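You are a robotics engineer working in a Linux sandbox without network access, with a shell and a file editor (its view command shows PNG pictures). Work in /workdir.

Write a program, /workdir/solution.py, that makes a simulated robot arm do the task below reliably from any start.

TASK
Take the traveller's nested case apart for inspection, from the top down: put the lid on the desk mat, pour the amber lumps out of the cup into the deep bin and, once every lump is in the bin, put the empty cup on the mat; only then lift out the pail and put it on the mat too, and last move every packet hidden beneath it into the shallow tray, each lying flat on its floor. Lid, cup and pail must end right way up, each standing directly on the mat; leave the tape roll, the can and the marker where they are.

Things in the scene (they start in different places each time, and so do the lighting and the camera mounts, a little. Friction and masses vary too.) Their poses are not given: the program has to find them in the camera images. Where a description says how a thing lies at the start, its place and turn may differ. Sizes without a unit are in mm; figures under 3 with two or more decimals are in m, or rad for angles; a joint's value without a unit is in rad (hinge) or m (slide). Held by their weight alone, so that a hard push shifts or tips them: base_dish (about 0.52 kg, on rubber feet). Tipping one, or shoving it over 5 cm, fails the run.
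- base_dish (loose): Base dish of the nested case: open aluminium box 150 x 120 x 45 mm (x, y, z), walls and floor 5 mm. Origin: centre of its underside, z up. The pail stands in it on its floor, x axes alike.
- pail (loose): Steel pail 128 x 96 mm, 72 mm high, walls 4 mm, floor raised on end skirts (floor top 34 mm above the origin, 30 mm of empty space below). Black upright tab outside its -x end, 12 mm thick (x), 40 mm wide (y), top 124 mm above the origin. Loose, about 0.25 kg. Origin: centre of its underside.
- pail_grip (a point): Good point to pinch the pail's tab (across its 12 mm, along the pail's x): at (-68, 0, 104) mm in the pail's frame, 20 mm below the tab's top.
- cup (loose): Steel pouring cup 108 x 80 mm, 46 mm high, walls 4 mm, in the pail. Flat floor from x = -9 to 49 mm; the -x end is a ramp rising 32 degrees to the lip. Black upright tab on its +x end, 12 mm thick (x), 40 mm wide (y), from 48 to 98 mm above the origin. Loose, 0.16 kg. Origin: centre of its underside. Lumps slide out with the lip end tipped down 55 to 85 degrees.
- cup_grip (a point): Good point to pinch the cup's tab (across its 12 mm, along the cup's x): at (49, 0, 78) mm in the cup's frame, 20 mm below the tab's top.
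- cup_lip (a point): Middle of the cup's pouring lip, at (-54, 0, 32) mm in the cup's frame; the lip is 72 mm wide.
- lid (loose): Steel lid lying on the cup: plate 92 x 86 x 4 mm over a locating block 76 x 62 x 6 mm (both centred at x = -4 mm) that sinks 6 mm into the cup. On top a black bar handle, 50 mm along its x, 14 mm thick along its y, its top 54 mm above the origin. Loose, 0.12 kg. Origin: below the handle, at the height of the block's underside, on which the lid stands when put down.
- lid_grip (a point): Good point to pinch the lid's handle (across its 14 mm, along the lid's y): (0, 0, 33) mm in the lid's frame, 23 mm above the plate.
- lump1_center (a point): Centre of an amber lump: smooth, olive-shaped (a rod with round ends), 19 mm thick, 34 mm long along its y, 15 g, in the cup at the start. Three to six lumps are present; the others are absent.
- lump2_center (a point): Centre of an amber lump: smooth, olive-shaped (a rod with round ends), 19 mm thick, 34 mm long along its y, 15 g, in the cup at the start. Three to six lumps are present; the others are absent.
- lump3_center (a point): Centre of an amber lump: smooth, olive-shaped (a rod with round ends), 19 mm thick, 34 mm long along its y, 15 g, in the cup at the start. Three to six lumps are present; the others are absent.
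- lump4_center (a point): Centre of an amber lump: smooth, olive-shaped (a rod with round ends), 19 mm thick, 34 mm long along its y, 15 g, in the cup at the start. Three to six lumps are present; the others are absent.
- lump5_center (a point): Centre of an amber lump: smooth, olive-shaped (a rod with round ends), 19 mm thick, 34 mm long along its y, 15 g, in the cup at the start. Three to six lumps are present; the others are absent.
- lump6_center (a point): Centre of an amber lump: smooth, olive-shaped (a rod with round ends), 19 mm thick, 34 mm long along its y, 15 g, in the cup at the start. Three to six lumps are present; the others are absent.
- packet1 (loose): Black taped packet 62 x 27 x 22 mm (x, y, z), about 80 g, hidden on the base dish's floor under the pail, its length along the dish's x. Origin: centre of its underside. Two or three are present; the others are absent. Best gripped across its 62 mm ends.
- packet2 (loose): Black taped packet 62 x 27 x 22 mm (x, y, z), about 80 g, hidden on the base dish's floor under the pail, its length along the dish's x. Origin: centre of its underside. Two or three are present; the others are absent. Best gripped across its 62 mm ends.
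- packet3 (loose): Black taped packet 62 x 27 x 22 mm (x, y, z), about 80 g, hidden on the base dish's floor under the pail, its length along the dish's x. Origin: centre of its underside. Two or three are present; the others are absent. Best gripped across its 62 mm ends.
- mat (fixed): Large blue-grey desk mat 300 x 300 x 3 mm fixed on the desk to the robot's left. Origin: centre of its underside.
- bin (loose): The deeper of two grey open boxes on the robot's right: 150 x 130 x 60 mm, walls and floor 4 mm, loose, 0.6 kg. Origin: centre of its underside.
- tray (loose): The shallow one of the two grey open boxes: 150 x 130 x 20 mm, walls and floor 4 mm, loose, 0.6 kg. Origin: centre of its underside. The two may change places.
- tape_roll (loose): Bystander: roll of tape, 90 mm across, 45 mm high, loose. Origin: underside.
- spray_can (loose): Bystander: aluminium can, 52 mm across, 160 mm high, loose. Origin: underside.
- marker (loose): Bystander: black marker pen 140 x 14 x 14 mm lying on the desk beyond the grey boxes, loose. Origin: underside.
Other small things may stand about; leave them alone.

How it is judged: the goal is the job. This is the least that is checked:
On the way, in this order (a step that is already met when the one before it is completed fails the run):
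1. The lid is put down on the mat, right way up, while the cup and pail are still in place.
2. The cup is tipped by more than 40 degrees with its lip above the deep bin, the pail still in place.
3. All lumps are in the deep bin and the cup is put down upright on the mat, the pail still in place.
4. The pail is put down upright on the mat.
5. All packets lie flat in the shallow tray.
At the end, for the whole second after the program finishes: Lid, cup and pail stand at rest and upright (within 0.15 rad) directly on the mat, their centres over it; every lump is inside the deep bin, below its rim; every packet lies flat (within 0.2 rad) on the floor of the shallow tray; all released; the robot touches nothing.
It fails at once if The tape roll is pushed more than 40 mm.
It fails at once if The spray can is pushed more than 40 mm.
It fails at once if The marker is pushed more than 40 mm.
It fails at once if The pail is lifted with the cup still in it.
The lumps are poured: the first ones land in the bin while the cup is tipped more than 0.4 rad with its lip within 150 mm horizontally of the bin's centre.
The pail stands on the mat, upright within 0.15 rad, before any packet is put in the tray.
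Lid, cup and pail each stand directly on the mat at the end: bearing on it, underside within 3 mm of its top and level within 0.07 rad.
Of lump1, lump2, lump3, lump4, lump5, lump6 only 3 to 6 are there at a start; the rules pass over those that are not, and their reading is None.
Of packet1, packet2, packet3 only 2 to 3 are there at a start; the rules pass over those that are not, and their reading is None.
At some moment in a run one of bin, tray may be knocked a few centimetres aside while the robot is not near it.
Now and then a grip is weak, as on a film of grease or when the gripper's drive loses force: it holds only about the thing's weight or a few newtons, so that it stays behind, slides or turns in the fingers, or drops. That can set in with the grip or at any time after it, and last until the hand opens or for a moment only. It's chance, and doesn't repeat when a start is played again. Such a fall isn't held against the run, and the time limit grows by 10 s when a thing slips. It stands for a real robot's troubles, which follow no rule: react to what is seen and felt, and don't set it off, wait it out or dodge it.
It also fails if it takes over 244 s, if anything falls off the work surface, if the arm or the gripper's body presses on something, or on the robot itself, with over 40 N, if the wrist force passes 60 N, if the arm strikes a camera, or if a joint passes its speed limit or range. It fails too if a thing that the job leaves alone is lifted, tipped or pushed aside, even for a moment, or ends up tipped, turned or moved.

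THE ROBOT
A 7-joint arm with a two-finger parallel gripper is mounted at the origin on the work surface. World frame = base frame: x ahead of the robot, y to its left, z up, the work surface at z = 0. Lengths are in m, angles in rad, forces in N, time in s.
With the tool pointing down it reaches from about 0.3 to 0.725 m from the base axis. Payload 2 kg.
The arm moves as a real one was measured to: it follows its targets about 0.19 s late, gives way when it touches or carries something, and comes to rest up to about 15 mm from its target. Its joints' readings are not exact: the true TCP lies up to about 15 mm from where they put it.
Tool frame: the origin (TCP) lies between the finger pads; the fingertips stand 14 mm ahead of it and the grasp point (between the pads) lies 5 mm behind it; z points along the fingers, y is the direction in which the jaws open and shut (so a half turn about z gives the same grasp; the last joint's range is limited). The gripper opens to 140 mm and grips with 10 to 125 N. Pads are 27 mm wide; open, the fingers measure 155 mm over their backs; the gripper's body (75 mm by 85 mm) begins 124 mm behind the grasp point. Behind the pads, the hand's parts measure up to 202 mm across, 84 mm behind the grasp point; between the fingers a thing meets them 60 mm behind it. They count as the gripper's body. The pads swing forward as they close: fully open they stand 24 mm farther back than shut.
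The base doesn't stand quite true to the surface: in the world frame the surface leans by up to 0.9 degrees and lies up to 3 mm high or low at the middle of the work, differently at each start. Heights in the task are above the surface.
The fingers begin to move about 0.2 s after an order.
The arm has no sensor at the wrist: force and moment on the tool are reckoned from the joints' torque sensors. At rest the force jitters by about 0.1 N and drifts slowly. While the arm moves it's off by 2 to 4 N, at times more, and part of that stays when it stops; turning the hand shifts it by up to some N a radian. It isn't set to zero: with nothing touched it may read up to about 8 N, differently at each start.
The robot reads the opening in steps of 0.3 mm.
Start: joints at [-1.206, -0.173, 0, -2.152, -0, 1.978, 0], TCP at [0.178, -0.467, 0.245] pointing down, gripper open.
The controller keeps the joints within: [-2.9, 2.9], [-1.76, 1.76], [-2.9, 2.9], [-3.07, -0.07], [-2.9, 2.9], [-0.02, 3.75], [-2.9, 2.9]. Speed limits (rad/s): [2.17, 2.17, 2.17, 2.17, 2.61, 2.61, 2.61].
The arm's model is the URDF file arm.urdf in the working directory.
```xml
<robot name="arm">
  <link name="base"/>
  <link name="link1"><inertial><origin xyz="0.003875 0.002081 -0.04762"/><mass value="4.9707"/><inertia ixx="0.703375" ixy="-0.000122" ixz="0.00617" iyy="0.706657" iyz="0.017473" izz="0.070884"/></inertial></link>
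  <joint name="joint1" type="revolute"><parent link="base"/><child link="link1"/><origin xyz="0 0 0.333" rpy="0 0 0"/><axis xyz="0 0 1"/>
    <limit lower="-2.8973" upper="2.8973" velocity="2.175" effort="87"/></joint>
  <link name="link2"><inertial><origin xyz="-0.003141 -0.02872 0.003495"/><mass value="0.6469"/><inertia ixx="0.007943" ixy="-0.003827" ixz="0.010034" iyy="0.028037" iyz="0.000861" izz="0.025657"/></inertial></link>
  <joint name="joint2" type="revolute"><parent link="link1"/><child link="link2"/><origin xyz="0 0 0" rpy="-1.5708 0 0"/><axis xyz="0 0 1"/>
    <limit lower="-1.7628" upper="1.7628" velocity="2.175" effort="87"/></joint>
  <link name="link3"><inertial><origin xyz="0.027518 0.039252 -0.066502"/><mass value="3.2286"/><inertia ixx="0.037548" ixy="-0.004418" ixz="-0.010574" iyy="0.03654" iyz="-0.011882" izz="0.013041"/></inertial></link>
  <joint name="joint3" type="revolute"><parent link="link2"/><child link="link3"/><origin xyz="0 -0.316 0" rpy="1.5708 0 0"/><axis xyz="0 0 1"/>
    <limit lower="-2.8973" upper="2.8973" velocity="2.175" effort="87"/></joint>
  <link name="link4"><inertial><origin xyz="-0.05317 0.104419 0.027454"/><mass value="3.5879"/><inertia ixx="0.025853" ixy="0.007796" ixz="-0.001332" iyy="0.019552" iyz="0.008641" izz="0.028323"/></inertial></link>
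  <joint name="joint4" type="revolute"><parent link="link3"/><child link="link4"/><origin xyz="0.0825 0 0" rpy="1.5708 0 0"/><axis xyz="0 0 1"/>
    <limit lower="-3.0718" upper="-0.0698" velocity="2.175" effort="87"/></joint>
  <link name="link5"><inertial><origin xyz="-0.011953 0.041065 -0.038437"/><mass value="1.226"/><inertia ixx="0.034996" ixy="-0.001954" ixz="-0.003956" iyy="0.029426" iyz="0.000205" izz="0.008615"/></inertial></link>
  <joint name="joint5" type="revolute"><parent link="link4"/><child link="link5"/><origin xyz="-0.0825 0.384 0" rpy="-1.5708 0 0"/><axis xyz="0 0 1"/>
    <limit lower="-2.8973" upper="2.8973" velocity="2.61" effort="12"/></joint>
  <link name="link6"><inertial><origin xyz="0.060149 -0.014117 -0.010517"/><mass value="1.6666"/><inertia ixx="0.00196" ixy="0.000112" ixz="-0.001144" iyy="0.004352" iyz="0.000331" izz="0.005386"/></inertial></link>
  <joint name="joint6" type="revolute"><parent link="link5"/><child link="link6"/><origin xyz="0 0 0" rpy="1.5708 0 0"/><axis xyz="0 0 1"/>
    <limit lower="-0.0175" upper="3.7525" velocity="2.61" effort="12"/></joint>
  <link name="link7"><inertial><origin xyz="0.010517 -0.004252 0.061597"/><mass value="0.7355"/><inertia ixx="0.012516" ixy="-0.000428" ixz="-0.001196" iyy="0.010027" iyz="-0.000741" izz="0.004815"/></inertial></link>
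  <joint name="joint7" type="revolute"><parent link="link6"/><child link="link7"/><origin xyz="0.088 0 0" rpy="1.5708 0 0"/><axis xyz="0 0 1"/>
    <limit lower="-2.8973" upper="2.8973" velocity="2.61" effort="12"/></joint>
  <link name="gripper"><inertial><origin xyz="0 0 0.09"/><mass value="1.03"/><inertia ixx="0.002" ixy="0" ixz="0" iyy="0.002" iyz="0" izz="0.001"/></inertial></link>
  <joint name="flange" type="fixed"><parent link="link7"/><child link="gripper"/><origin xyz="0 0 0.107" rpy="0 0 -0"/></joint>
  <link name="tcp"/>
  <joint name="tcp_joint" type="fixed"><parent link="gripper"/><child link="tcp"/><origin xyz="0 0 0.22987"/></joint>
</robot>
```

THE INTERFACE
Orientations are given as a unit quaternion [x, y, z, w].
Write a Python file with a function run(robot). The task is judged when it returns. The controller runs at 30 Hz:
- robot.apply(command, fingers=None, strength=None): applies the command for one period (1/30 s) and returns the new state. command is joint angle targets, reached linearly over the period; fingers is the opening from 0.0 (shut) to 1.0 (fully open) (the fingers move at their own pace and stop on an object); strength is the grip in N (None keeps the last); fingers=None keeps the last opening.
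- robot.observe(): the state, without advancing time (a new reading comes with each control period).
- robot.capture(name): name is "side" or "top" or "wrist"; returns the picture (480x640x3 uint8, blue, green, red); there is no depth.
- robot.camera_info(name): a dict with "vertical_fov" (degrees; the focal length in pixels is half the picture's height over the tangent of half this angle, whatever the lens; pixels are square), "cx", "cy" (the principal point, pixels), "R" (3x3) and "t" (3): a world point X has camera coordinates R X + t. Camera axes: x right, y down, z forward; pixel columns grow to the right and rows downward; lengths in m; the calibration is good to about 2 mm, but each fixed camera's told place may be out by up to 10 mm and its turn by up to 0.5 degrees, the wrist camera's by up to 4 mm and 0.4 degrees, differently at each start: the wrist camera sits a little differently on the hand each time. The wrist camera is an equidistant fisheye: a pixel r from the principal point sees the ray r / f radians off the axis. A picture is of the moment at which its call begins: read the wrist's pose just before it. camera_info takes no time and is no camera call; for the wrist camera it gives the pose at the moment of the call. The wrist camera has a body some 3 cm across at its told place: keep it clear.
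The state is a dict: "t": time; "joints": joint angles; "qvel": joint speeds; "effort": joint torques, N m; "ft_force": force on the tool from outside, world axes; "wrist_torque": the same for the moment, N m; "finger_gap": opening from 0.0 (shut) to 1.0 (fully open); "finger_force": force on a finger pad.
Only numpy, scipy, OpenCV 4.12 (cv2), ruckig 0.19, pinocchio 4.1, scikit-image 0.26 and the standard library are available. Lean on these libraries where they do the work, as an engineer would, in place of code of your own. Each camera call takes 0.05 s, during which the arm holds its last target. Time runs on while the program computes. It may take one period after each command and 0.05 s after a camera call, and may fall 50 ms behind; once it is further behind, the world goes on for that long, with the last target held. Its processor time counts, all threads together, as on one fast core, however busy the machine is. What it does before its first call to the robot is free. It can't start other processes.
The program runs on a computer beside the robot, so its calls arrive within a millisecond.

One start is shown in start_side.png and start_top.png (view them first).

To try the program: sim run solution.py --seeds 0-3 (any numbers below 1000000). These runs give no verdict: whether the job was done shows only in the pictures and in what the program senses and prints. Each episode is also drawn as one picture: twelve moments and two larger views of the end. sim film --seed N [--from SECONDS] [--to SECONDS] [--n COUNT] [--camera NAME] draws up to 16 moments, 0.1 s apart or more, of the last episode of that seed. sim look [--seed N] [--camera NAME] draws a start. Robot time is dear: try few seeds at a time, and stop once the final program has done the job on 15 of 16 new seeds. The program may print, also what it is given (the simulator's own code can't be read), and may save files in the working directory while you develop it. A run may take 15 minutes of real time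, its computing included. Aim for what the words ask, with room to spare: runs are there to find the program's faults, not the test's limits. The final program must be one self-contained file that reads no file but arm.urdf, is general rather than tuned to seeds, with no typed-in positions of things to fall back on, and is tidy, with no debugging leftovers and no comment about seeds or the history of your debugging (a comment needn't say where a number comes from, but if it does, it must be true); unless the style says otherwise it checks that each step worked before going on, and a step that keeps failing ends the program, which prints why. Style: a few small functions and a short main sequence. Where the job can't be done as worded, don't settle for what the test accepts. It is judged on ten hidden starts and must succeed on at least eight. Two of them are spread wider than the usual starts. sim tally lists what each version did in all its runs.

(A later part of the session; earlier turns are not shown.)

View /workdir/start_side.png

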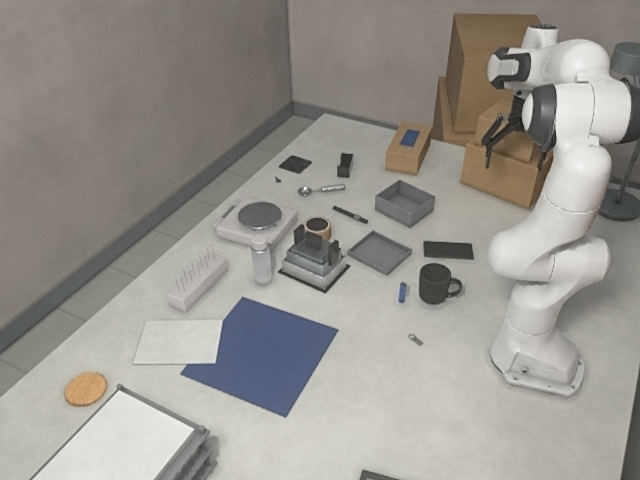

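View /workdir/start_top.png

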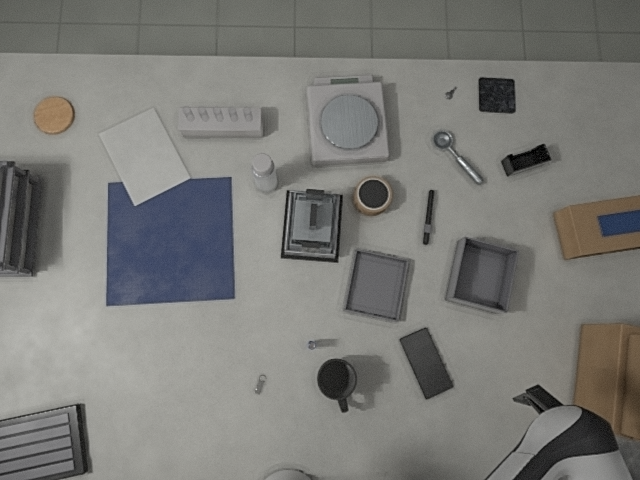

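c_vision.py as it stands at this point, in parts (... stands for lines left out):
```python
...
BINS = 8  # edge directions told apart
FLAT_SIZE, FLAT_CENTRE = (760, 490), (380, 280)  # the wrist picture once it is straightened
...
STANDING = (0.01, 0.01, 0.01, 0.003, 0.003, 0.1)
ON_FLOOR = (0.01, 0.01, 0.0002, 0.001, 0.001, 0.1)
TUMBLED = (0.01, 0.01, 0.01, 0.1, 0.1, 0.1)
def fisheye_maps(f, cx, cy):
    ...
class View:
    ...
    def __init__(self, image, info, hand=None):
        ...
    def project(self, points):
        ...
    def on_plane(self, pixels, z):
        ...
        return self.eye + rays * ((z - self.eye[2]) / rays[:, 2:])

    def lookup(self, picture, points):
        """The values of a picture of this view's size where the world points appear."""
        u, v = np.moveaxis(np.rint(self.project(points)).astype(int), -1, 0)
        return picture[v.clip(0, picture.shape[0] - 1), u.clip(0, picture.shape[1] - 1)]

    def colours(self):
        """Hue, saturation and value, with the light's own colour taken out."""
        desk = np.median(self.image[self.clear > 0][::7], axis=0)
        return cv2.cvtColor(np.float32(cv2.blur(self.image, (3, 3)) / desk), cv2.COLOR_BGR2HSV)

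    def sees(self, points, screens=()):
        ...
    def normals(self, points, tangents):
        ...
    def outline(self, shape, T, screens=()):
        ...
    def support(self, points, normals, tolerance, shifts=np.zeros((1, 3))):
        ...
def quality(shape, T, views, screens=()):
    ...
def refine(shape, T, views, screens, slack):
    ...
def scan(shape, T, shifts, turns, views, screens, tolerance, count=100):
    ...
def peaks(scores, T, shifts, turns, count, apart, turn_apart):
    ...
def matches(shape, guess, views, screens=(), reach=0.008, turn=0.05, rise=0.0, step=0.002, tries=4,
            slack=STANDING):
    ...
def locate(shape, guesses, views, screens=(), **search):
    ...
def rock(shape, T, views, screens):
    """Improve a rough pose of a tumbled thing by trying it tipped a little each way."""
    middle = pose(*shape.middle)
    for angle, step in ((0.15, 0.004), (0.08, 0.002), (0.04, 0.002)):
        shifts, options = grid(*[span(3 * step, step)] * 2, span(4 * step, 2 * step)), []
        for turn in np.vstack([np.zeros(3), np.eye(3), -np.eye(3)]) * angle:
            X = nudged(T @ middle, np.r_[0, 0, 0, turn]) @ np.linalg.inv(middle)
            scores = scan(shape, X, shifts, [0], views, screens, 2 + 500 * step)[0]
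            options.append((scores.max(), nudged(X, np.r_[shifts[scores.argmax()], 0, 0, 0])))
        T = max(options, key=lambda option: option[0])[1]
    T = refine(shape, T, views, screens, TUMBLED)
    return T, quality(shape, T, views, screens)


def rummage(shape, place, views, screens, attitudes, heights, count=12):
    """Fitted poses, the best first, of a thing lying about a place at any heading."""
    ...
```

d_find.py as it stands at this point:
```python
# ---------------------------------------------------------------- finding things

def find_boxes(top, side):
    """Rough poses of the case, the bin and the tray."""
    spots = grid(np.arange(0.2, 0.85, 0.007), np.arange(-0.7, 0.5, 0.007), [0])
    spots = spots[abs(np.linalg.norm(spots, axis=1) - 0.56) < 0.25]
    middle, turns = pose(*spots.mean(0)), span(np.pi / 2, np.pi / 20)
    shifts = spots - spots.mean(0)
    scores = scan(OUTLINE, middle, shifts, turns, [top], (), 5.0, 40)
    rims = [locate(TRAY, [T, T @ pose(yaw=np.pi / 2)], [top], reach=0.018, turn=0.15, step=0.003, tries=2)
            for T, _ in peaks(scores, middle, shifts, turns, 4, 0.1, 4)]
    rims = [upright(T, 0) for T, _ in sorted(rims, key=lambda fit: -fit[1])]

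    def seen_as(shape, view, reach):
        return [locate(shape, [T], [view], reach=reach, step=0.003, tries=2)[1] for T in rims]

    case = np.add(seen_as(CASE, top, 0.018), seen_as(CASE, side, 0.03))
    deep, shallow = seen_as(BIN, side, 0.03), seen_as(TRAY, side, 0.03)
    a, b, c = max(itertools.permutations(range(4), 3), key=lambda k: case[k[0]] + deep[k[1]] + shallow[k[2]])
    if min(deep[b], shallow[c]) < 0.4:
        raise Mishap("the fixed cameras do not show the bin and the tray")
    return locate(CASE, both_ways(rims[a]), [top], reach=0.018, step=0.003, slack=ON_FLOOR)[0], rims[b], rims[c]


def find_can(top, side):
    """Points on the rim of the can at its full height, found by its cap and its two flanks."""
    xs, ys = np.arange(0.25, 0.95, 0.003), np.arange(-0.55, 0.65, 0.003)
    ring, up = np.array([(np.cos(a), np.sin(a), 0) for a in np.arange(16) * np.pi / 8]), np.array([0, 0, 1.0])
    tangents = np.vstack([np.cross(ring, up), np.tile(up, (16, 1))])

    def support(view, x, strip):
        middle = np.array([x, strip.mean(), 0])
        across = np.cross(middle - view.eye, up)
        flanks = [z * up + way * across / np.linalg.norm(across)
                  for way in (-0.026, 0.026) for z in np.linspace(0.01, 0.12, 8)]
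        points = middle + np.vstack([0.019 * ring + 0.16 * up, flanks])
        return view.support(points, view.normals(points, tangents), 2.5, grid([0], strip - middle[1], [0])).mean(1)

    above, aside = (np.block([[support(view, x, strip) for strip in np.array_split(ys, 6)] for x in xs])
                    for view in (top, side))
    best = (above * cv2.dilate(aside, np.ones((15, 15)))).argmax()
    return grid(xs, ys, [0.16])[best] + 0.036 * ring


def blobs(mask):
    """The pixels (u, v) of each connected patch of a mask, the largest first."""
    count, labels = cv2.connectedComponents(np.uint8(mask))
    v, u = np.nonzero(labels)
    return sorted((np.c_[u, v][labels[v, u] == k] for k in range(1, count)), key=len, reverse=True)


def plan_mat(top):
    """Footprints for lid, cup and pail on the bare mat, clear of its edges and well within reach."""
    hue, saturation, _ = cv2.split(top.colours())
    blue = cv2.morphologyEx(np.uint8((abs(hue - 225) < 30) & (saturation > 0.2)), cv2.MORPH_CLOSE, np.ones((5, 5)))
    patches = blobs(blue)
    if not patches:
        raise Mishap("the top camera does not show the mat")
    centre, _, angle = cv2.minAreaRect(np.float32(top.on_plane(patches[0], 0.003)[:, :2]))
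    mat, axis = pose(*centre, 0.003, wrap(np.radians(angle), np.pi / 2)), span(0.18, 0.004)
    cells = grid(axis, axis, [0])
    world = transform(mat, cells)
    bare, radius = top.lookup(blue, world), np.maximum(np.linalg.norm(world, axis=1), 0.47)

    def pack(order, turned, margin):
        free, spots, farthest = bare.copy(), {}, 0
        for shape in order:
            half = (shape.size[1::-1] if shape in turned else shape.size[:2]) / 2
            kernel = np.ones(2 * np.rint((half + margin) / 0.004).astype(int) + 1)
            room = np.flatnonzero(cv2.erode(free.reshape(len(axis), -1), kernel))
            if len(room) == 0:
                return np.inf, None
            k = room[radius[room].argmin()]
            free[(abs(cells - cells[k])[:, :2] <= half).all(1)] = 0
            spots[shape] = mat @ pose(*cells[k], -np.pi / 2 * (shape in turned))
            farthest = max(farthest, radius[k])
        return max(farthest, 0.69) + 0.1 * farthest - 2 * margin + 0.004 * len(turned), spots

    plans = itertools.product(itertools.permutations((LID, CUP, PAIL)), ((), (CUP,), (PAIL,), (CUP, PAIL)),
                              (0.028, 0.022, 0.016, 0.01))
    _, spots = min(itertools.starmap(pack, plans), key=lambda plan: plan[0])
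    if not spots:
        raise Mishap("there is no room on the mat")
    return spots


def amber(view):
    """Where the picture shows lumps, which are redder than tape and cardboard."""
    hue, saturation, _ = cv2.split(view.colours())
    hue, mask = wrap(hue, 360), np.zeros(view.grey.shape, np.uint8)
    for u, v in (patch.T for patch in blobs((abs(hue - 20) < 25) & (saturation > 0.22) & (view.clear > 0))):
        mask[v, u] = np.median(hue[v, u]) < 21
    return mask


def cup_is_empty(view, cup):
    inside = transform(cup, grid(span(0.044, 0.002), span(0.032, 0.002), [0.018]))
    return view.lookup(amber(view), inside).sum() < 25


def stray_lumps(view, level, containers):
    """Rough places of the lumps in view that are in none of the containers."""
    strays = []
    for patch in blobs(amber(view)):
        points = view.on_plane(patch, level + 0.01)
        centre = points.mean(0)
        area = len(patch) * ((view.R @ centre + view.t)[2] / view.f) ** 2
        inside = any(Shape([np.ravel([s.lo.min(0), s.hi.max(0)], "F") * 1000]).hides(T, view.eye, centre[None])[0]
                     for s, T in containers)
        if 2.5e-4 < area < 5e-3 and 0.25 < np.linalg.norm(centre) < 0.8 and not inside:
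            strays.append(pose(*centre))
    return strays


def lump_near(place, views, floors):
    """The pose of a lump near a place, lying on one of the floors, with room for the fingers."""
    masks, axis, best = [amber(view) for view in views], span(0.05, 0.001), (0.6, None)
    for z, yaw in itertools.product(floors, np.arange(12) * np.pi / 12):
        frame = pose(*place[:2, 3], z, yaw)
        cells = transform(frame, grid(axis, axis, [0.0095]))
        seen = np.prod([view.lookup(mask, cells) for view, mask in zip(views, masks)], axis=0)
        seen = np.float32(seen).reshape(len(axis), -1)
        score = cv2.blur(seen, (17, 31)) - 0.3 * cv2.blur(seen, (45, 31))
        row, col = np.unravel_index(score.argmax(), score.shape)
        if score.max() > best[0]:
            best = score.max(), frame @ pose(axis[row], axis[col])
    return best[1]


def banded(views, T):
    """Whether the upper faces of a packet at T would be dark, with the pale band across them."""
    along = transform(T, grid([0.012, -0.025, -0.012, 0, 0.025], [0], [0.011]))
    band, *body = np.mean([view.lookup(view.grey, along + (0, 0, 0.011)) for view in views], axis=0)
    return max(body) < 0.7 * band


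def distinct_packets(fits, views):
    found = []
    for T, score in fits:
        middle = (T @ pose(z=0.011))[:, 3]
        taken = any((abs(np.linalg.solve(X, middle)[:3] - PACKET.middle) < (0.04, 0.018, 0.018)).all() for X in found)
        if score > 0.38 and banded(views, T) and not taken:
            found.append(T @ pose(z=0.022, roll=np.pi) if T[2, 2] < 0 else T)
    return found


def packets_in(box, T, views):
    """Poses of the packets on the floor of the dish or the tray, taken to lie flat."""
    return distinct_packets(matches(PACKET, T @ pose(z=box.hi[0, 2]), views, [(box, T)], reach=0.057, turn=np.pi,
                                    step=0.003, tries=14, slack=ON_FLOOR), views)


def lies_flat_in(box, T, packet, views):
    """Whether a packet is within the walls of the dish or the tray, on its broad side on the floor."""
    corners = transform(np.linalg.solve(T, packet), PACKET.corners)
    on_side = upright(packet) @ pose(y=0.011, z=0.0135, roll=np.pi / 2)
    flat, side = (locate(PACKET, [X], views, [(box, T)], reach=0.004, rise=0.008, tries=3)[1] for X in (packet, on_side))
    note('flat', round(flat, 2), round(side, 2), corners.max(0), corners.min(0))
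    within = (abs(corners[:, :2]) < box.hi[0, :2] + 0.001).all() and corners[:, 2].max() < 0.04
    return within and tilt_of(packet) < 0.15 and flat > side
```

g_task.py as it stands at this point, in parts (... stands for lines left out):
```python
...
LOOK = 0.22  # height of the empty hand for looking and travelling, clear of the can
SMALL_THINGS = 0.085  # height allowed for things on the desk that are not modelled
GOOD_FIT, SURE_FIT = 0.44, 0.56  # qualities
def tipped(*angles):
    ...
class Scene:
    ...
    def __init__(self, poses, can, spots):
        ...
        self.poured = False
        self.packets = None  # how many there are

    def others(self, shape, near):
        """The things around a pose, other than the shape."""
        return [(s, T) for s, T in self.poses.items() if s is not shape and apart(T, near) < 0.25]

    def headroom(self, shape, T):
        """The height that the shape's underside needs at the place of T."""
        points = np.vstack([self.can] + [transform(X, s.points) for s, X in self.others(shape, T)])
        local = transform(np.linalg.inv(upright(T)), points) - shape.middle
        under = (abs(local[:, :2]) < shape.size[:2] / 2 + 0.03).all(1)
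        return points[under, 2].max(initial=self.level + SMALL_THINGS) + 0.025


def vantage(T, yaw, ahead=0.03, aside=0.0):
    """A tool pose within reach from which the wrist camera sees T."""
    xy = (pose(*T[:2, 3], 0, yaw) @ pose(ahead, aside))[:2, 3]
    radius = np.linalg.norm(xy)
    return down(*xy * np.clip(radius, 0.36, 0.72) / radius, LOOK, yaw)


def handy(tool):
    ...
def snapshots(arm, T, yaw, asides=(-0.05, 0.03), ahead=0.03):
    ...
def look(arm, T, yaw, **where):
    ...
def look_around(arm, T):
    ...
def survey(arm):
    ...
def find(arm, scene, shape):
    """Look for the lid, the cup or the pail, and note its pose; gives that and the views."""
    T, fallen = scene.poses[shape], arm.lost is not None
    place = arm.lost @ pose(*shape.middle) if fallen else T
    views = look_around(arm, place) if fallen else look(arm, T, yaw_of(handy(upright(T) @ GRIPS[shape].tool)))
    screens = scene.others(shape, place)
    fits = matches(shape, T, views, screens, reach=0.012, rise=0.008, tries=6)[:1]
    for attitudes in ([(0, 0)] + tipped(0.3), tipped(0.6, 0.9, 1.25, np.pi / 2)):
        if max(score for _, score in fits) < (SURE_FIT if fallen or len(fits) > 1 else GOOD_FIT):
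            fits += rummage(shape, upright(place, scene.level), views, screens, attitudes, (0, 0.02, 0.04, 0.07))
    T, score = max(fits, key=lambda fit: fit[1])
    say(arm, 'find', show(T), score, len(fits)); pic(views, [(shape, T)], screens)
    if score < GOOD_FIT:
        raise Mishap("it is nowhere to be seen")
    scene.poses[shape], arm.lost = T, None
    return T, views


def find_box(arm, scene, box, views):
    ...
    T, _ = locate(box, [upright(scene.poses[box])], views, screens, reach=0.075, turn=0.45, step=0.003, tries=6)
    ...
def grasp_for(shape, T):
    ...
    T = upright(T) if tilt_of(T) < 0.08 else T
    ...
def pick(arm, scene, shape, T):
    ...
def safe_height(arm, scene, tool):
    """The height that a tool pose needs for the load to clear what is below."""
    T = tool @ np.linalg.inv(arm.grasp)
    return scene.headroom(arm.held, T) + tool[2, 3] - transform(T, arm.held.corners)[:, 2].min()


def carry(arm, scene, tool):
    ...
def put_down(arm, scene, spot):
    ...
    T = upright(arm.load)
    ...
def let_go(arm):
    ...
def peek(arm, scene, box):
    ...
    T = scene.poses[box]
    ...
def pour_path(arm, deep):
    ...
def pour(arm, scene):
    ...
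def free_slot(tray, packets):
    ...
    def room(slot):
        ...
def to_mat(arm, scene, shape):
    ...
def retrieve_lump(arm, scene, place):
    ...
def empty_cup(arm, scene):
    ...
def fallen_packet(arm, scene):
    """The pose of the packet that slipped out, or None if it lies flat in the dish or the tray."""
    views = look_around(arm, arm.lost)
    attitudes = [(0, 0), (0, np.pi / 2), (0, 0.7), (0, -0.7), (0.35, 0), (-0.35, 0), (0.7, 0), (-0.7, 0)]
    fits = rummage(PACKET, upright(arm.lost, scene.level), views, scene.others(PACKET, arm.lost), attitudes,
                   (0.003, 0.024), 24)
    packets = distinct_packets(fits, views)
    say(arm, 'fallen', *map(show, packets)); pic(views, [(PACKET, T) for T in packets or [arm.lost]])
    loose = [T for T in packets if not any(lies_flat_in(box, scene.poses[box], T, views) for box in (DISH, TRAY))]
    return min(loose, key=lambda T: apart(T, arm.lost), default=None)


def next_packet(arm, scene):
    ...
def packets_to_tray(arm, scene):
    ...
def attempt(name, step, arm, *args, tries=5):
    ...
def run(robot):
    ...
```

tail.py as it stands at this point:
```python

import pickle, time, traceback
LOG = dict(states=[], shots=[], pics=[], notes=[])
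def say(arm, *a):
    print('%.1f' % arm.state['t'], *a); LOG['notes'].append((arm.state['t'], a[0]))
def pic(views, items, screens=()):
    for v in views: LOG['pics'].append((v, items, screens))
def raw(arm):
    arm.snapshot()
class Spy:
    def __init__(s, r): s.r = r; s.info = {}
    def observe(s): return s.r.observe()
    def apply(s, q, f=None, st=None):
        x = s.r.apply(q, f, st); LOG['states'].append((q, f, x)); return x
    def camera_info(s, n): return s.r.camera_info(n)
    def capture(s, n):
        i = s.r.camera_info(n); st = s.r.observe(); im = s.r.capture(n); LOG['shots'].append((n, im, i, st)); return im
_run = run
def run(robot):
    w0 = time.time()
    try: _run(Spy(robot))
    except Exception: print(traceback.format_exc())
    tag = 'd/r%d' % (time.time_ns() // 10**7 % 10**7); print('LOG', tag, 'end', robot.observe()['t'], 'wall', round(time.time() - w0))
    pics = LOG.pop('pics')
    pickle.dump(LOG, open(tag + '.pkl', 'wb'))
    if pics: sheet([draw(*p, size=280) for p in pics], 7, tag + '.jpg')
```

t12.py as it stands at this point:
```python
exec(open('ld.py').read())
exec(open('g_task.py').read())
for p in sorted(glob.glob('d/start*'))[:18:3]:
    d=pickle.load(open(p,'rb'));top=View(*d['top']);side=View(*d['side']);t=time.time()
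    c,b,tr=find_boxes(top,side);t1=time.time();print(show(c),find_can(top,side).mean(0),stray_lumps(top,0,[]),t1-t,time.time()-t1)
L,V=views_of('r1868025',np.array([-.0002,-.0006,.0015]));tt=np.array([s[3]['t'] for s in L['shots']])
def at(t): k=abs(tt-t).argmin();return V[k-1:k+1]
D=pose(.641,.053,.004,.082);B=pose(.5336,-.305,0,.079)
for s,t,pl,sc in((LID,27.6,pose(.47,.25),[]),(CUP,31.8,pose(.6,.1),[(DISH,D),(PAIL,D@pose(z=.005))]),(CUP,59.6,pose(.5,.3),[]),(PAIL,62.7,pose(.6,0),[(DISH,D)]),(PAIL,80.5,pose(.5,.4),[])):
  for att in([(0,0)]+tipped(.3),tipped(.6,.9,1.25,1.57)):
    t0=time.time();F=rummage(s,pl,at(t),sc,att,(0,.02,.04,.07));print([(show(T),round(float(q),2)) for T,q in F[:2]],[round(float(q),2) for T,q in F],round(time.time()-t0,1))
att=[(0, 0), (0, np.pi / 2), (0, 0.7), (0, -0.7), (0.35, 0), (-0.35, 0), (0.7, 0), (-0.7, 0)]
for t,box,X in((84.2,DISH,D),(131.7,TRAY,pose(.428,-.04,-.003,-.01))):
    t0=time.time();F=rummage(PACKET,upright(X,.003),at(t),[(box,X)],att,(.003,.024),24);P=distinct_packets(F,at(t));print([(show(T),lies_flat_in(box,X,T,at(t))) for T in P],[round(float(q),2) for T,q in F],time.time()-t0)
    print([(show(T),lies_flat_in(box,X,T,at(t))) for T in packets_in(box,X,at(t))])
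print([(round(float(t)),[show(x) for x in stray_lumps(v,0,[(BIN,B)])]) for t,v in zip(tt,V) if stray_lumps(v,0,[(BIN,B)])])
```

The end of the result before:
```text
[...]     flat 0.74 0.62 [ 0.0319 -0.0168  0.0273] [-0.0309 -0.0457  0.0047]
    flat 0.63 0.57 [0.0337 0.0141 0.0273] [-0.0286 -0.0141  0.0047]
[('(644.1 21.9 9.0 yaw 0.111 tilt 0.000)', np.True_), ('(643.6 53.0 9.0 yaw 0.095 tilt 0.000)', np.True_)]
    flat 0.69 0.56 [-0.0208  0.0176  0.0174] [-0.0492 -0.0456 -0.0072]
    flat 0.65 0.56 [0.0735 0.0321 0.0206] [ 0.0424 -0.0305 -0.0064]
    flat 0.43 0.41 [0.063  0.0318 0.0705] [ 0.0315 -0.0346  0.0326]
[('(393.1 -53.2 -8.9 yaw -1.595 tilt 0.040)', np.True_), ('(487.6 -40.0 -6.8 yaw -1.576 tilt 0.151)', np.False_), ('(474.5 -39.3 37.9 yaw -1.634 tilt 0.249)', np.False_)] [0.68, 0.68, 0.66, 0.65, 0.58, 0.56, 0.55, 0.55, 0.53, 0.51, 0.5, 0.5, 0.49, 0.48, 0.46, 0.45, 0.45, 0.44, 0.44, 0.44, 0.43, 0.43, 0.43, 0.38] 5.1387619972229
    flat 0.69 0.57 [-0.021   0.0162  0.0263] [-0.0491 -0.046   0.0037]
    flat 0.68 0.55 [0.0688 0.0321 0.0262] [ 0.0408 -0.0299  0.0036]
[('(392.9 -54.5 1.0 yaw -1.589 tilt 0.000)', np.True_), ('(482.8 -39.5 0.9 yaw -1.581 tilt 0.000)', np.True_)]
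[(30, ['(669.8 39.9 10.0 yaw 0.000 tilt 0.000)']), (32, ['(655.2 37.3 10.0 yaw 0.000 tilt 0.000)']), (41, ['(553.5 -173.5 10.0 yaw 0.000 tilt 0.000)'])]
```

```bash
cd /workdir; python - <<'E'
s=open('c_vision.py').read()
s=s.replace('''    T = refine(shape, T, views, screens, TUMBLED)
    return T, quality(shape, T, views, screens)
''','''    T = refine(shape, T, views, screens, TUMBLED)
    axis = T[:3, abs(T[2, :3]).argmax()]
    level = nudged(T @ middle, np.r_[0, 0, 0, np.cross(axis, (0, 0, np.sign(axis[2])))]) @ np.linalg.inv(middle)
    fit, resting = (T, quality(shape, T, views, screens)), locate(shape, [level], views, screens, reach=0.004, tries=2)
    return resting if resting[1] > fit[1] - 0.05 else fit
''').replace('''tipped a little each way."""''','''tipped each way, or resting on a face."""''')
open('c_vision.py','w').write(s)
s=open('d_find.py').read()
s=s.replace('''        middle = (T @ pose(z=0.011))[:, 3]
        taken = any((abs(np.linalg.solve(X, middle)[:3] - PACKET.middle) < (0.04, 0.018, 0.018)).all() for X in found)
''','''        offsets = [np.linalg.solve(upright(X @ pose(z=0.011)), T @ pose(z=0.011))[:2, 3] for X in found]
        taken = any((abs(offset) < (0.04, 0.018)).all() for offset in offsets)
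''')
s=s.replace('def banded(','''def black_handle(shape, T, views, screens):
    """The share of the handle that is in view and black."""
    lo, hi = shape.lo[-1] + 0.004, shape.hi[-1] - 0.004
    points = transform(T, grid(*np.linspace(lo, hi, 4).T))
    colours = [view.lookup(view.colours, points) for view in views]
    return np.mean([view.sees(points, screens) & (hsv[:, 1] < 0.2) & (hsv[:, 2] < 0.65)
                    for view, hsv in zip(views, colours)])


def banded(''').replace('.colours()','.colours')
open('d_find.py','w').write(s)
s=open('c_vision.py').read().replace("    def colours(self)","    @functools.cached_property\n    def colours(self)");open('c_vision.py','w').write(s)
s=open('g_task.py').read()
a=s.index('    def headroom');b=s.index('def vantage')
s=s[:a]+'''    def top_under(self, shape, T, margin):
        """The height of the tallest known thing within a margin of the shape's footprint."""
        points = np.vstack([self.can] + [transform(X, s.points) for s, X in self.others(shape, T)])
        back = np.linalg.inv(upright(T))
        local, corners = transform(back, points)[:, :2], transform(back @ T, shape.corners)[:, :2]
        under = ((local > corners.min(0) - margin) & (local < corners.max(0) + margin)).all(1)
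        return points[under, 2].max(initial=self.level)

    def bears(self, shape, T):
        """Whether a thing at T would neither float nor be sunk in the desk."""
        return self.level - 0.02 < underside(shape, T) < self.top_under(shape, T, 0) + 0.02


def underside(shape, T):
    return transform(T, shape.corners)[:, 2].min()


'''+s[b:]
s=s.replace("    return scene.headroom(arm.held, T) + tool[2, 3] - transform(T, arm.held.corners)[:, 2].min()","    below = max(scene.top_under(arm.held, T, 0.03), scene.level + SMALL_THINGS)\n    return below + 0.025 + tool[2, 3] - underside(arm.held, T)")
a=s.index("    fits = matches(shape, T, views, screens, reach=0.012");b=s.index("    say(arm, 'find'")
s=s[:a]+'''
    def best(fits):
        return max(((X, score * scene.bears(shape, X) * min(1, 0.4 + 0.8 * black_handle(shape, X, views, screens)))
                    for X, score in fits), key=lambda fit: fit[1])

    fits = matches(shape, T, views, screens, reach=0.012, rise=0.008, tries=6)
    for attitudes, enough in (([(0, 0)] + tipped(0.3), 0.66 if fallen else GOOD_FIT),
                              (tipped(0.6, 0.9, 1.25, np.pi / 2), SURE_FIT if fallen else GOOD_FIT)):
        if best(fits)[1] < enough:
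            fits += rummage(shape, upright(place, scene.level), views, screens, attitudes, (0, 0.02, 0.04, 0.07))
    T, score = best(fits)
'''+s[b:]
s=s.replace("packets = distinct_packets(fits, views)","packets = distinct_packets([fit for fit in fits if scene.bears(PACKET, fit[0] @ pose(z=-0.01))], views)")
open('g_task.py','w').write(s)
s=open('tail.py').read()
s=s.replace("def __init__(s, r): s.r = r; s.info = {}","def __init__(s, r): s.r = r; s.t0 = None; s.n = 0; s.weak = False; s.rng = np.random.default_rng(time.time_ns()); s.when = None; s.left = INJECT")
s=s.replace("        x = s.r.apply(q, f, st); LOG","""        o = s.r.observe()
        if f > 0: s.t0 = None; s.when = None; s.weak = False
        elif s.t0 is None and o['finger_force'] > 40 and o['finger_gap'] > .05:
            s.t0 = o['t']; s.g = o['finger_gap']; s.n += 1
            if s.left and s.n not in SKIP and s.rng.random() < PROB: s.when = s.t0 + s.rng.uniform(1.0, 4.5); s.left -= 1
        if s.when and s.when < o['t'] < s.when + .55:
            if o['t'] < s.when + .034: print('INJECT %.1f' % o['t'])
            f = s.g + .0035 / .14; s.weak = True
        if s.t0 and not s.weak and o['finger_force'] < 25: s.weak = True; print('REAL WEAK at %.1f, %.1f s after the grip' % (o['t'], o['t'] - s.t0))
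        x = s.r.apply(q, f, st); LOG""")
open('tail.py','w').write(s)
E
cat > mk.sh <<'E'
cat a_head.py b_models.py c_vision.py d_find.py e_arm.py f_armclass.py g_task.py > body.py
(cat body.py dbg.py; echo "INJECT=${1:-0}; PROB=${2:-0}; SKIP=(${3:-0},)"; cat tail.py) > dev.py
E
sed -i "s/print(\[(show(T),round(float(q),2)) for T,q in F\[:2\]\],\[round(float(q),2) for T,q in F\]/print([(show(T),round(float(q),2)) for T,q in F[:1]],[(round(float(q),2),round(float(black_handle(s,T,at(t),sc)),1)) for T,q in F[:5]]/; s/\[:18:3\]/[:0]/" t12.py; python t12.py; sh mk.sh 3 0.6; time sim run dev.py --seeds 1,5,6,7
```

```text
[('(432.6 291.1 -3.2 yaw -0.017 tilt 0.003)', 0.69)] [(0.69, 1.0), (0.69, 1.0), (0.69, 1.0), (0.69, 1.0), (0.58, 1.0)] 10.7
[('(432.7 290.8 -0.3 yaw -0.017 tilt 0.004)', 0.69)] [(0.69, 1.0), (0.68, 1.0), (0.59, 1.0), (0.59, 0.9), (0.58, 0.1)] 13.1
[('(636.5 53.1 42.9 yaw 0.083 tilt 0.002)', 0.68)] [(0.68, 1.0), (0.68, 1.0), (0.68, 1.0), (0.67, 1.0), (0.56, 1.0)] 7.9
[('(636.7 52.8 42.7 yaw 0.080 tilt 0.009)', 0.67)] [(0.67, 1.0), (0.54, 0.1), (0.53, 1.0), (0.51, 0.8), (0.51, 0.2)] 17.6
[('(561.0 285.2 4.5 yaw -0.024 tilt 0.004)', 0.58)] [(0.58, 1.0), (0.58, 1.0), (0.58, 1.0), (0.58, 1.0), (0.57, 1.0)] 6.3
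[('(538.1 262.6 32.0 yaw 2.970 tilt 1.076)', 0.51)] [(0.51, 0.5), (0.46, 0.5), (0.44, 0.1), (0.43, 0.6), (0.42, 0.3)] 13.6
[('(642.0 53.4 7.3 yaw 0.083 tilt 0.045)', 0.74)] [(0.74, 0.8), (0.73, 0.8), (0.73, 0.8), (0.65, 0.9), (0.65, 0.8)] 8.9
[('(642.3 5.9 48.6 yaw 1.760 tilt 1.575)', 0.63)] [(0.63, 0.0), (0.61, 0.8), (0.47, 0.2), (0.42, 0.2), (0.42, 0.6)] 20.2
[('(477.5 414.5 1.2 yaw -0.035 tilt 0.094)', 0.61)] [(0.61, 0.7), (0.59, 0.8), (0.54, 0.9), (0.53, 0.9), (0.5, 0.9)] 7.5
[('(461.4 361.1 97.8 yaw 1.443 tilt 1.717)', 0.55)] [(0.55, 0.3), (0.52, 0.0), (0.45, 0.0), (0.43, 0.1), (0.42, 0.3)] 14.1
    flat 0.73 0.61 [ 0.0317 -0.0169  0.0281] [-0.0305 -0.045   0.0055]
    flat 0.68 0.58 [0.0338 0.0139 0.0294] [-0.0287 -0.0161  0.0046]
[('(644.1 22.1 9.8 yaw 0.090 tilt 0.000)', np.True_), ('(643.7 51.1 10.0 yaw 0.098 tilt 0.080)', np.True_)] [0.73, 0.73, 0.73, 0.73, 0.73, 0.72, 0.68, 0.64, 0.63, 0.62, 0.61, 0.6, 0.58, 0.57, 0.55, 0.54, 0.53, 0.51, 0.5, 0.46, 0.45, 0.4, 0.4, 0.39] 6.642995119094849
    flat 0.74 0.62 [ 0.0319 -0.0168  0.0273] [-0.0309 -0.0457  0.0047]
    flat 0.63 0.57 [0.0337 0.0141 0.0273] [-0.0286 -0.0141  0.0047]
[('(644.1 21.9 9.0 yaw 0.111 tilt 0.000)', np.True_), ('(643.6 53.0 9.0 yaw 0.095 tilt 0.000)', np.True_)]
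    flat 0.69 0.57 [-0.021   0.0168  0.0162] [-0.0492 -0.0456 -0.0064]
    flat 0.67 0.55 [0.0707 0.0321 0.0184] [ 0.0427 -0.03   -0.0042]
[('(392.9 -54.1 -9.1 yaw -1.593 tilt 0.000)', np.True_), ('(484.7 -39.6 -6.9 yaw -1.577 tilt 0.000)', np.True_)] [0.69, 0.69, 0.67, 0.67, 0.67, 0.58, 0.56, 0.55, 0.55, 0.53, 0.51, 0.5, 0.49, 0.46, 0.45, 0.45, 0.44, 0.44, 0.44, 0.44, 0.43, 0.41, 0.4, 0.4] 8.43260145187378
    flat 0.69 0.57 [-0.021   0.0162  0.0263] [-0.0491 -0.046   0.0037]
    flat 0.68 0.55 [0.0688 0.0321 0.0262] [ 0.0408 -0.0299  0.0036]
[('(392.9 -54.5 1.0 yaw -1.589 tilt 0.000)', np.True_), ('(482.8 -39.5 0.9 yaw -1.581 tilt 0.000)', np.True_)]
[(30, ['(669.8 39.9 10.0 yaw 0.000 tilt 0.000)']), (32, ['(655.2 37.3 10.0 yaw 0.000 tilt 0.000)']), (41, ['(553.5 -173.5 10.0 yaw 0.000 tilt 0.000)'])]
seed 1: ran (168.42 s, 16.63 s of it while the program computed)
  peaks (forces smoothed over 0.04 s; joint_speed as a share of its limit): {'wrist_N': 9.8, 'joint_speed': 0.52}
  printed:
    6.5 case (598.5 83.0 -0.0 yaw 0.306 tilt 0.001) (620.2 58.0 -1.1 yaw 0.287 tilt 0.018) 0.5576552041653885 [-0.0022 -0.0032  0.0005]
    10.3 find (617.8 59.0 80.3 yaw 0.288 tilt 0.002) 0.6777184168783787 6
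    13.5 grip [ 0.0002 -0.0001 -0.0008 -0.0003  0.0009 -0.0008] 0.012539999999999999 59.203011989593506
    18.6 touch [ 0.0019  0.0002  0.0027  0.0031 -0.0042 -0.0015]
    22.8 find (448.4 263.6 3.5 yaw 0.055 tilt 0.001) 0.7175122291068805 6
    27.1 find (618.6 62.8 47.9 yaw 0.231 tilt 0.002) 0.532021064194399 6
    30.1 grip [-0.0002  0.0001 -0.0007 -0.0004  0.0006 -0.0004] 0.01023 59.259358048439026
    34.2 box (542.4 -472.6 7.4 yaw -0.201 tilt 0.001) 0.8809669451648686
    46.9 touch [ 0.0003  0.0003  0.0096  0.0023 -0.0016  0.0007]
    50.9 find (574.7 266.7 6.9 yaw 0.042 tilt 0.001) 0.6642651031921367 6
    54.1 find (619.6 62.0 7.9 yaw 0.268 tilt 0.001) 0.7177119754227707 6
    57.8 grip [ 0.0002 -0.0006 -0.0009 -0.0028  0.0009  0.0021] 0.010559999999999998 59.35434937477112
    INJECT 61.6
    62.6 touch [ 0.0033  0.0005  0.0341  0.0056 -0.0085 -0.0019]
    66.7 find (470.3 385.3 5.9 yaw 0.040 tilt 0.005) 0.6304040819437162 18
    72.7 box (620.4 59.6 5.6 yaw 0.287 tilt 0.004) 0.7435604121861041
    72.7 packets (606.5 86.9 10.5 yaw 0.337 tilt 0.000) (631.3 30.5 10.5 yaw 0.287 tilt 0.000) (625.3 62.2 10.5 yaw 0.227 tilt 0.000)
    75.1 closer [-0.0028  0.0005 -0.      0.0001  0.      0.0241] 0.5242840165714934
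    77.1 grip [-0.0004 -0.0003 -0.0012 -0.0016  0.0006  0.0028] 0.05907 62.72979015988312
    INJECT 78.1
    79 s, packets: it slipped out of the fingers
    83.3 fallen (625.7 61.4 10.5 yaw 0.301 tilt 0.002) (639.9 25.4 10.8 yaw 0.378 tilt 0.000) (606.4 88.1 10.0 yaw 0.298 tilt 0.000)
        flat 0.65 0.6 [0.0368 0.0144 0.0272] [-0.0256 -0.0138  0.0046]
        flat 0.62 0.57 [ 0.0412 -0.0221  0.0275] [-0.023  -0.0546  0.0049]
        flat 0.57 0.57 [0.0258 0.0455 0.0267] [-0.0364  0.0173  0.0041]
        flat 0.55 0.52 [0.0833 0.274  0.0333] [0.0184 0.2397 0.0107]
    87.9 closer [-0.0033  0.0018 -0.     -0.      0.     -0.0321] 0.41677885985052987
    89.9 grip [ 0.0002 -0.0008 -0.0011 -0.0023  0.0005  0.0017] 0.05907 62.191649473970756
    92.7 box (556.3 -114.4 1.7 yaw 0.165 tilt 0.001) 0.8288386375731842
    94 s, packets: it slipped out of the fingers
    97.9 fallen (639.7 21.5 12.4 yaw 0.378 tilt 0.001)
        flat 0.58 0.53 [ 0.0398 -0.0258  0.0291] [-0.0244 -0.0583  0.0065]
    103.1 box (620.4 59.8 5.9 yaw 0.287 tilt 0.004) 0.746885424092312
    103.1 packets (625.7 60.7 10.8 yaw 0.282 tilt 0.000) (639.9 24.9 10.8 yaw 0.383 tilt 0.000)
    105.3 closer [-0.0019 -0.0022 -0.     -0.     -0.     -0.0389] 0.43890749886570624
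    106 s, packets: the fingers came down on something
    109.9 box (620.3 59.8 6.1 yaw 0.287 tilt 0.003) 0.7499895859218018
    109.9 packets (625.7 60.7 11.0 yaw 0.286 tilt 0.000) (639.8 24.9 11.0 yaw 0.384 tilt 0.000)
    112.1 closer [-0.0018 -0.0022 -0.     -0.     -0.     -0.0357] 0.457290407174234
    113 s, packets: the fingers came down on something
    116.7 box (620.4 59.8 6.1 yaw 0.288 tilt 0.004) 0.7461378625041953
    116.7 packets (625.7 60.7 11.1 yaw 0.288 tilt 0.000) (639.4 25.7 11.1 yaw 0.324 tilt 0.000)
    118.9 closer [-0.0015 -0.0029 -0.     -0.     -0.      0.0123] 0.4633492390806748
    120 s, packets: the fingers came down on something
    123.4 box (620.4 59.8 6.2 yaw 0.287 tilt 0.003) 0.7723632312194346
    123.4 packets (625.7 60.5 11.2 yaw 0.284 tilt 0.000) (639.5 25.7 11.2 yaw 0.326 tilt 0.000)
    125.8 closer [-0.0021 -0.0013 -0.      0.      0.      0.0628] 0.45226166682368696
    127 s, packets: the fingers came down on something
    130.3 box (620.4 59.8 6.0 yaw 0.287 tilt 0.003) 0.7483245303033449
    130.3 packets (625.7 60.7 11.0 yaw 0.285 tilt 0.000) (639.2 26.0 11.0 yaw 0.300 tilt 0.000)
    132.7 closer [-0.0033  0.0018 -0.      0.0001  0.      0.0141] 0.4639417562917328
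    134.6 grip [-0.0005 -0.0002 -0.0011 -0.0015  0.0007  0.0022] 0.0594 61.45646909647979
    137.2 box (557.0 -113.5 3.9 yaw 0.168 tilt 0.001) 0.7763260923124649
    141.1 touch [ 0.001  -0.001   0.0025 -0.0031 -0.0032  0.0007]
    146.5 box (620.4 59.9 5.9 yaw 0.287 tilt 0.004) 0.7456215348077997
    146.5 packets (625.7 61.0 10.9 yaw 0.285 tilt 0.000)
    148.8 closer [-0.0029  0.001  -0.      0.      0.      0.0091] 0.5057063842548039
    150.8 grip [-0.0003 -0.0002 -0.0012 -0.0016  0.0006  0.0022] 0.05907 62.852760585956275
    153.3 box (556.9 -113.5 3.8 yaw 0.168 tilt 0.001) 0.7875519026372884
    157.1 touch [ 0.0007 -0.0013  0.0016 -0.0036 -0.0025  0.0002]
    162.6 box (620.4 59.8 6.2 yaw 0.288 tilt 0.003) 0.7655514196661495
    162.6 packets
    166.2 box (557.7 -118.2 0.9 yaw 0.166 tilt 0.001) 0.6580872761543234
        flat 0.67 0.58 [-0.0254  0.031   0.0262] [-0.057  -0.0329  0.0036]
        flat 0.62 0.56 [0.0605 0.0297 0.0263] [ 0.0322 -0.0327  0.0037]
    166.2 final (-41.2 -1.0 3.9 yaw -1.495 tilt 0.000) (46.2 -1.5 4.0 yaw -1.553 tilt 0.000)
    166 s, packets: only 2 of 3 lie flat in the tray
    Stopped: the packets step failed 7 times
    LOG d/r1999871 end 166.75 wall 548
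seed 5: ran (61.13 s, 8.16 s of it while the program computed)
  peaks (forces smoothed over 0.04 s; joint_speed as a share of its limit): {'wrist_N': 9.87, 'joint_speed': 0.51}
  printed:
    7.1 case (655.0 -57.7 -0.1 yaw -0.295 tilt 0.001) (669.6 -70.6 -2.3 yaw -0.308 tilt 0.014) 0.573597058613467 [ 0.0025  0.0005 -0.0016]
    10.3 find (664.9 -69.9 77.2 yaw -0.312 tilt 0.001) 0.7425406751372617 6
    13.6 grip [ 0.0001 -0.0001 -0.0008 -0.0003  0.0007 -0.0006] 0.012539999999999999 59.02507781982422
    REAL WEAK at 13.8, 0.3 s after the grip
    15 s, lid: the grip went weak
    19.4 find (665.3 -70.6 83.3 yaw -0.335 tilt 0.004) 0.6884255936900181 6
    24.1 grip [-0.0001 -0.0002 -0.0007 -0.0009  0.0008 -0.0008] 0.01221 59.00232195854187
    INJECT 28.0
    29.0 touch [ 0.0026  0.      0.0228  0.0039 -0.0064 -0.0022]
    33.1 find (465.2 223.7 6.7 yaw -0.102 tilt 0.002) 0.670280716623306 6
    37.0 find (670.9 -66.3 40.5 yaw -0.341 tilt 0.002) 0.5182692019632582 6
    40.1 grip [-0.0005 -0.     -0.0007  0.      0.0008  0.0008] 0.010559999999999998 58.9319908618927
    43.5 box (480.6 -369.9 -1.2 yaw -0.085 tilt 0.001) 0.7385933163223006
    INJECT 44.3
    45 s, cup: it slipped out of the fingers
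    49.2 find (469.6 -342.7 28.1 yaw -1.653 tilt 0.585) 0.5921047487354507 18
    49 s, cup: the tool cannot reach [ 0.462 -0.446  0.22 ]
    55.7 find (470.7 -342.5 33.4 yaw -1.660 tilt 0.587) 0.5775153277034223 6
    56 s, cup: the tool cannot reach [ 0.461 -0.453  0.22 ]
    57.6 find (470.8 -342.0 31.6 yaw -1.657 tilt 0.589) 0.5767686335963286 6
    58 s, cup: the tool cannot reach [ 0.461 -0.453  0.22 ]
    59.5 find (470.7 -341.9 31.7 yaw -1.656 tilt 0.591) 0.5949654801790216 6
    59 s, cup: the tool cannot reach [ 0.461 -0.453  0.22 ]
    Stopped: the cup step failed 5 times
    LOG d/r1967629 end 59.7 wall 226
seed 6: ran (88.19 s, 28.57 s of it while the program computed)
  peaks (forces smoothed over 0.04 s; joint_speed as a share of its limit): {'wrist_N': 8.02, 'joint_speed': 0.52}
  printed:
    7.3 case (662.3 -70.2 0.0 yaw -0.299 tilt 0.000) (675.6 -82.6 1.0 yaw -0.324 tilt 0.018) 0.5661477154092429 [-0.0008  0.0007  0.0026]
    12.4 find (673.7 -81.4 80.0 yaw -0.319 tilt 0.007) 0.688063026968701 6
    15.7 grip [-0.0001 -0.0001 -0.0009 -0.0003  0.0008 -0.0006] 0.012539999999999999 58.898218274116516
    21.6 touch [ 0.0007  0.001   0.0016  0.0031 -0.0023 -0.0011]
    25.8 find (448.8 314.5 7.1 yaw -0.019 tilt 0.001) 0.7324149629375339 6
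    29.8 find (677.8 -77.4 44.6 yaw -0.320 tilt 0.005) 0.5771105769291864 6
    32.9 grip [-0.0006 -0.0003 -0.0007 -0.0014  0.001   0.0013] 0.010559999999999998 58.99177551269531
    36.3 box (525.4 -410.2 5.4 yaw 0.096 tilt 0.001) 0.6451640564178113
    37 s, cup: it slipped out of the fingers
    41.0 find (557.7 -354.1 68.2 yaw -0.808 tilt 0.005) 0.5848994895235168 18
    45.9 grip [-0.0009  0.     -0.0004 -0.0001  0.001  -0.0009] 0.01023 59.296395778656006
    REAL WEAK at 46.0, 0.3 s after the grip
    47 s, cup: the grip went weak
    50.2 find (560.3 -353.5 68.4 yaw -0.820 tilt 0.010) 0.5854483783212642 18
    57.1 grip [-0.0006  0.0004 -0.0004 -0.0003  0.0011 -0.0005] 0.01023 59.27524209022522
    58.9 box (526.7 -409.6 8.4 yaw 0.095 tilt 0.001) 0.7517404210317385
    INJECT 60.7
    62 s, cup: it slipped out of the fingers
    66.5 find (467.6 -416.9 56.1 yaw 1.672 tilt 1.765) 0.5616123259905529 30
    66 s, cup: the tool cannot reach [ 0.56  -0.352  0.22 ]
    80.1 find (503.3 -532.3 62.6 yaw -1.743 tilt 1.515) 0.5632477235337808 30
    Stopped: it has fallen so that the fingers cannot take it
    LOG d/r1979507 end 86.725 wall 359
seed 7: ran (99.24 s, 8.01 s of it while the program computed)
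  peaks (forces smoothed over 0.04 s; joint_speed as a share of its limit): {'wrist_N': 11.67, 'joint_speed': 0.53}
  printed:
    5.9 case (572.6 -15.2 -0.0 yaw -0.159 tilt 0.001) (588.1 -24.1 0.2 yaw -0.178 tilt 0.015) 0.5437202054864975 [-0.0006 -0.0014  0.0007]
    10.6 find (585.0 -25.3 79.8 yaw -0.177 tilt 0.001) 0.6908949808297291 6
    13.8 grip [ 0.0002 -0.0001 -0.0008 -0.0001  0.001  -0.0008] 0.012539999999999999 58.91124486923218
    INJECT 18.2
    19.2 touch [ 0.0015  0.001   0.0102  0.0047 -0.0042 -0.0016]
    23.5 find (462.8 331.1 5.1 yaw 0.032 tilt 0.005) 0.7447351762002049 6
    27.5 find (584.5 -27.5 43.1 yaw -0.173 tilt 0.003) 0.4616902753330536 6
    30.6 grip [ 0.     -0.0002 -0.0007 -0.0004  0.0007  0.001 ] 0.010559999999999998 59.22718048095703
    34.2 box (386.4 -468.3 -2.6 yaw -0.012 tilt 0.002) 0.7588713035598539
    48.0 touch [-0.      0.      0.0075  0.0015 -0.0007  0.0008]
    51.8 find (585.9 341.5 12.2 yaw 0.036 tilt 0.007) 0.6238348226223305 6
    55.4 find (585.9 -23.8 10.9 yaw -0.175 tilt 0.004) 0.6455841430099014 6
    59.0 grip [ 0.0001 -0.001  -0.0009 -0.0037  0.0015  0.0024] 0.01023 62.153366804122925
    64.9 touch [ 0.0024  0.0022  0.01    0.0079 -0.0102 -0.002 ]
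    69.1 find (484.7 457.3 14.3 yaw 0.033 tilt 0.003) 0.5578225642891811 6
    73.1 box (587.0 -23.2 5.7 yaw -0.180 tilt 0.004) 0.753826964491532
    73.1 packets (589.3 -23.8 10.7 yaw -0.195 tilt 0.000) (592.8 7.1 10.8 yaw -0.173 tilt 0.000)
    75.4 closer [-0.003  -0.0024 -0.      0.      0.      0.0096] 0.45648139788117503
    77.4 grip [-0.0003 -0.0009 -0.0012 -0.0031  0.0011  0.002 ] 0.05907 61.72967708349461
    REAL WEAK at 78.4, 1.1 s after the grip
    INJECT 78.8
    80 s, packets: the grip went weak
    83.5 fallen (593.5 -9.1 20.8 yaw -0.161 tilt 1.571) (590.3 -3.8 20.8 yaw -0.210 tilt 1.571)
        flat 0.64 0.42 [0.0353 0.0157 0.029 ] [-0.0271 -0.0075  0.001 ]
        flat 0.63 0.42 [0.2106 0.1565 0.0345] [0.1459 0.1065 0.0065]
        flat 0.65 0.49 [0.0314 0.0426 0.0291] [-0.0313  0.0188  0.0011]
        flat 0.63 0.52 [0.2206 0.1825 0.0346] [0.1565 0.1305 0.0066]
    89.5 grip [-0.0002  0.0003 -0.001   0.0003  0.0008  0.0006] 0.05874 62.08306844340889
    92.3 box (484.7 -197.9 -7.2 yaw 0.348 tilt 0.001) 0.7688832684439055
    96.5 touch [ 0.0004  0.0004  0.0071 -0.003  -0.0014 -0.0048]
    98 s, packets: the tool cannot reach [ 0.497 -0.199  0.206]
    98 s, packets: the tool cannot reach [ 0.497 -0.199  0.206]
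    98 s, packets: the tool cannot reach [ 0.497 -0.199  0.206]
    98 s, packets: the tool cannot reach [ 0.497 -0.199  0.206]
    98 s, packets: the tool cannot reach [ 0.497 -0.199  0.206]
    98 s, packets: the tool cannot reach [ 0.497 -0.199  0.206]
    Stopped: the packets step failed 7 times
    LOG d/r1978308 end 97.7 wall 332
seed 1 drawn, picture: /workdir/pics/film_28_1.png
seed 5 drawn, picture: /workdir/pics/film_28_5.png
seed 6 drawn, picture: /workdir/pics/film_28_6.png
seed 7 drawn, picture: /workdir/pics/film_28_7.png
4 run

real	9m23.127s
user	0m0.071s
sys	0m0.019s
```

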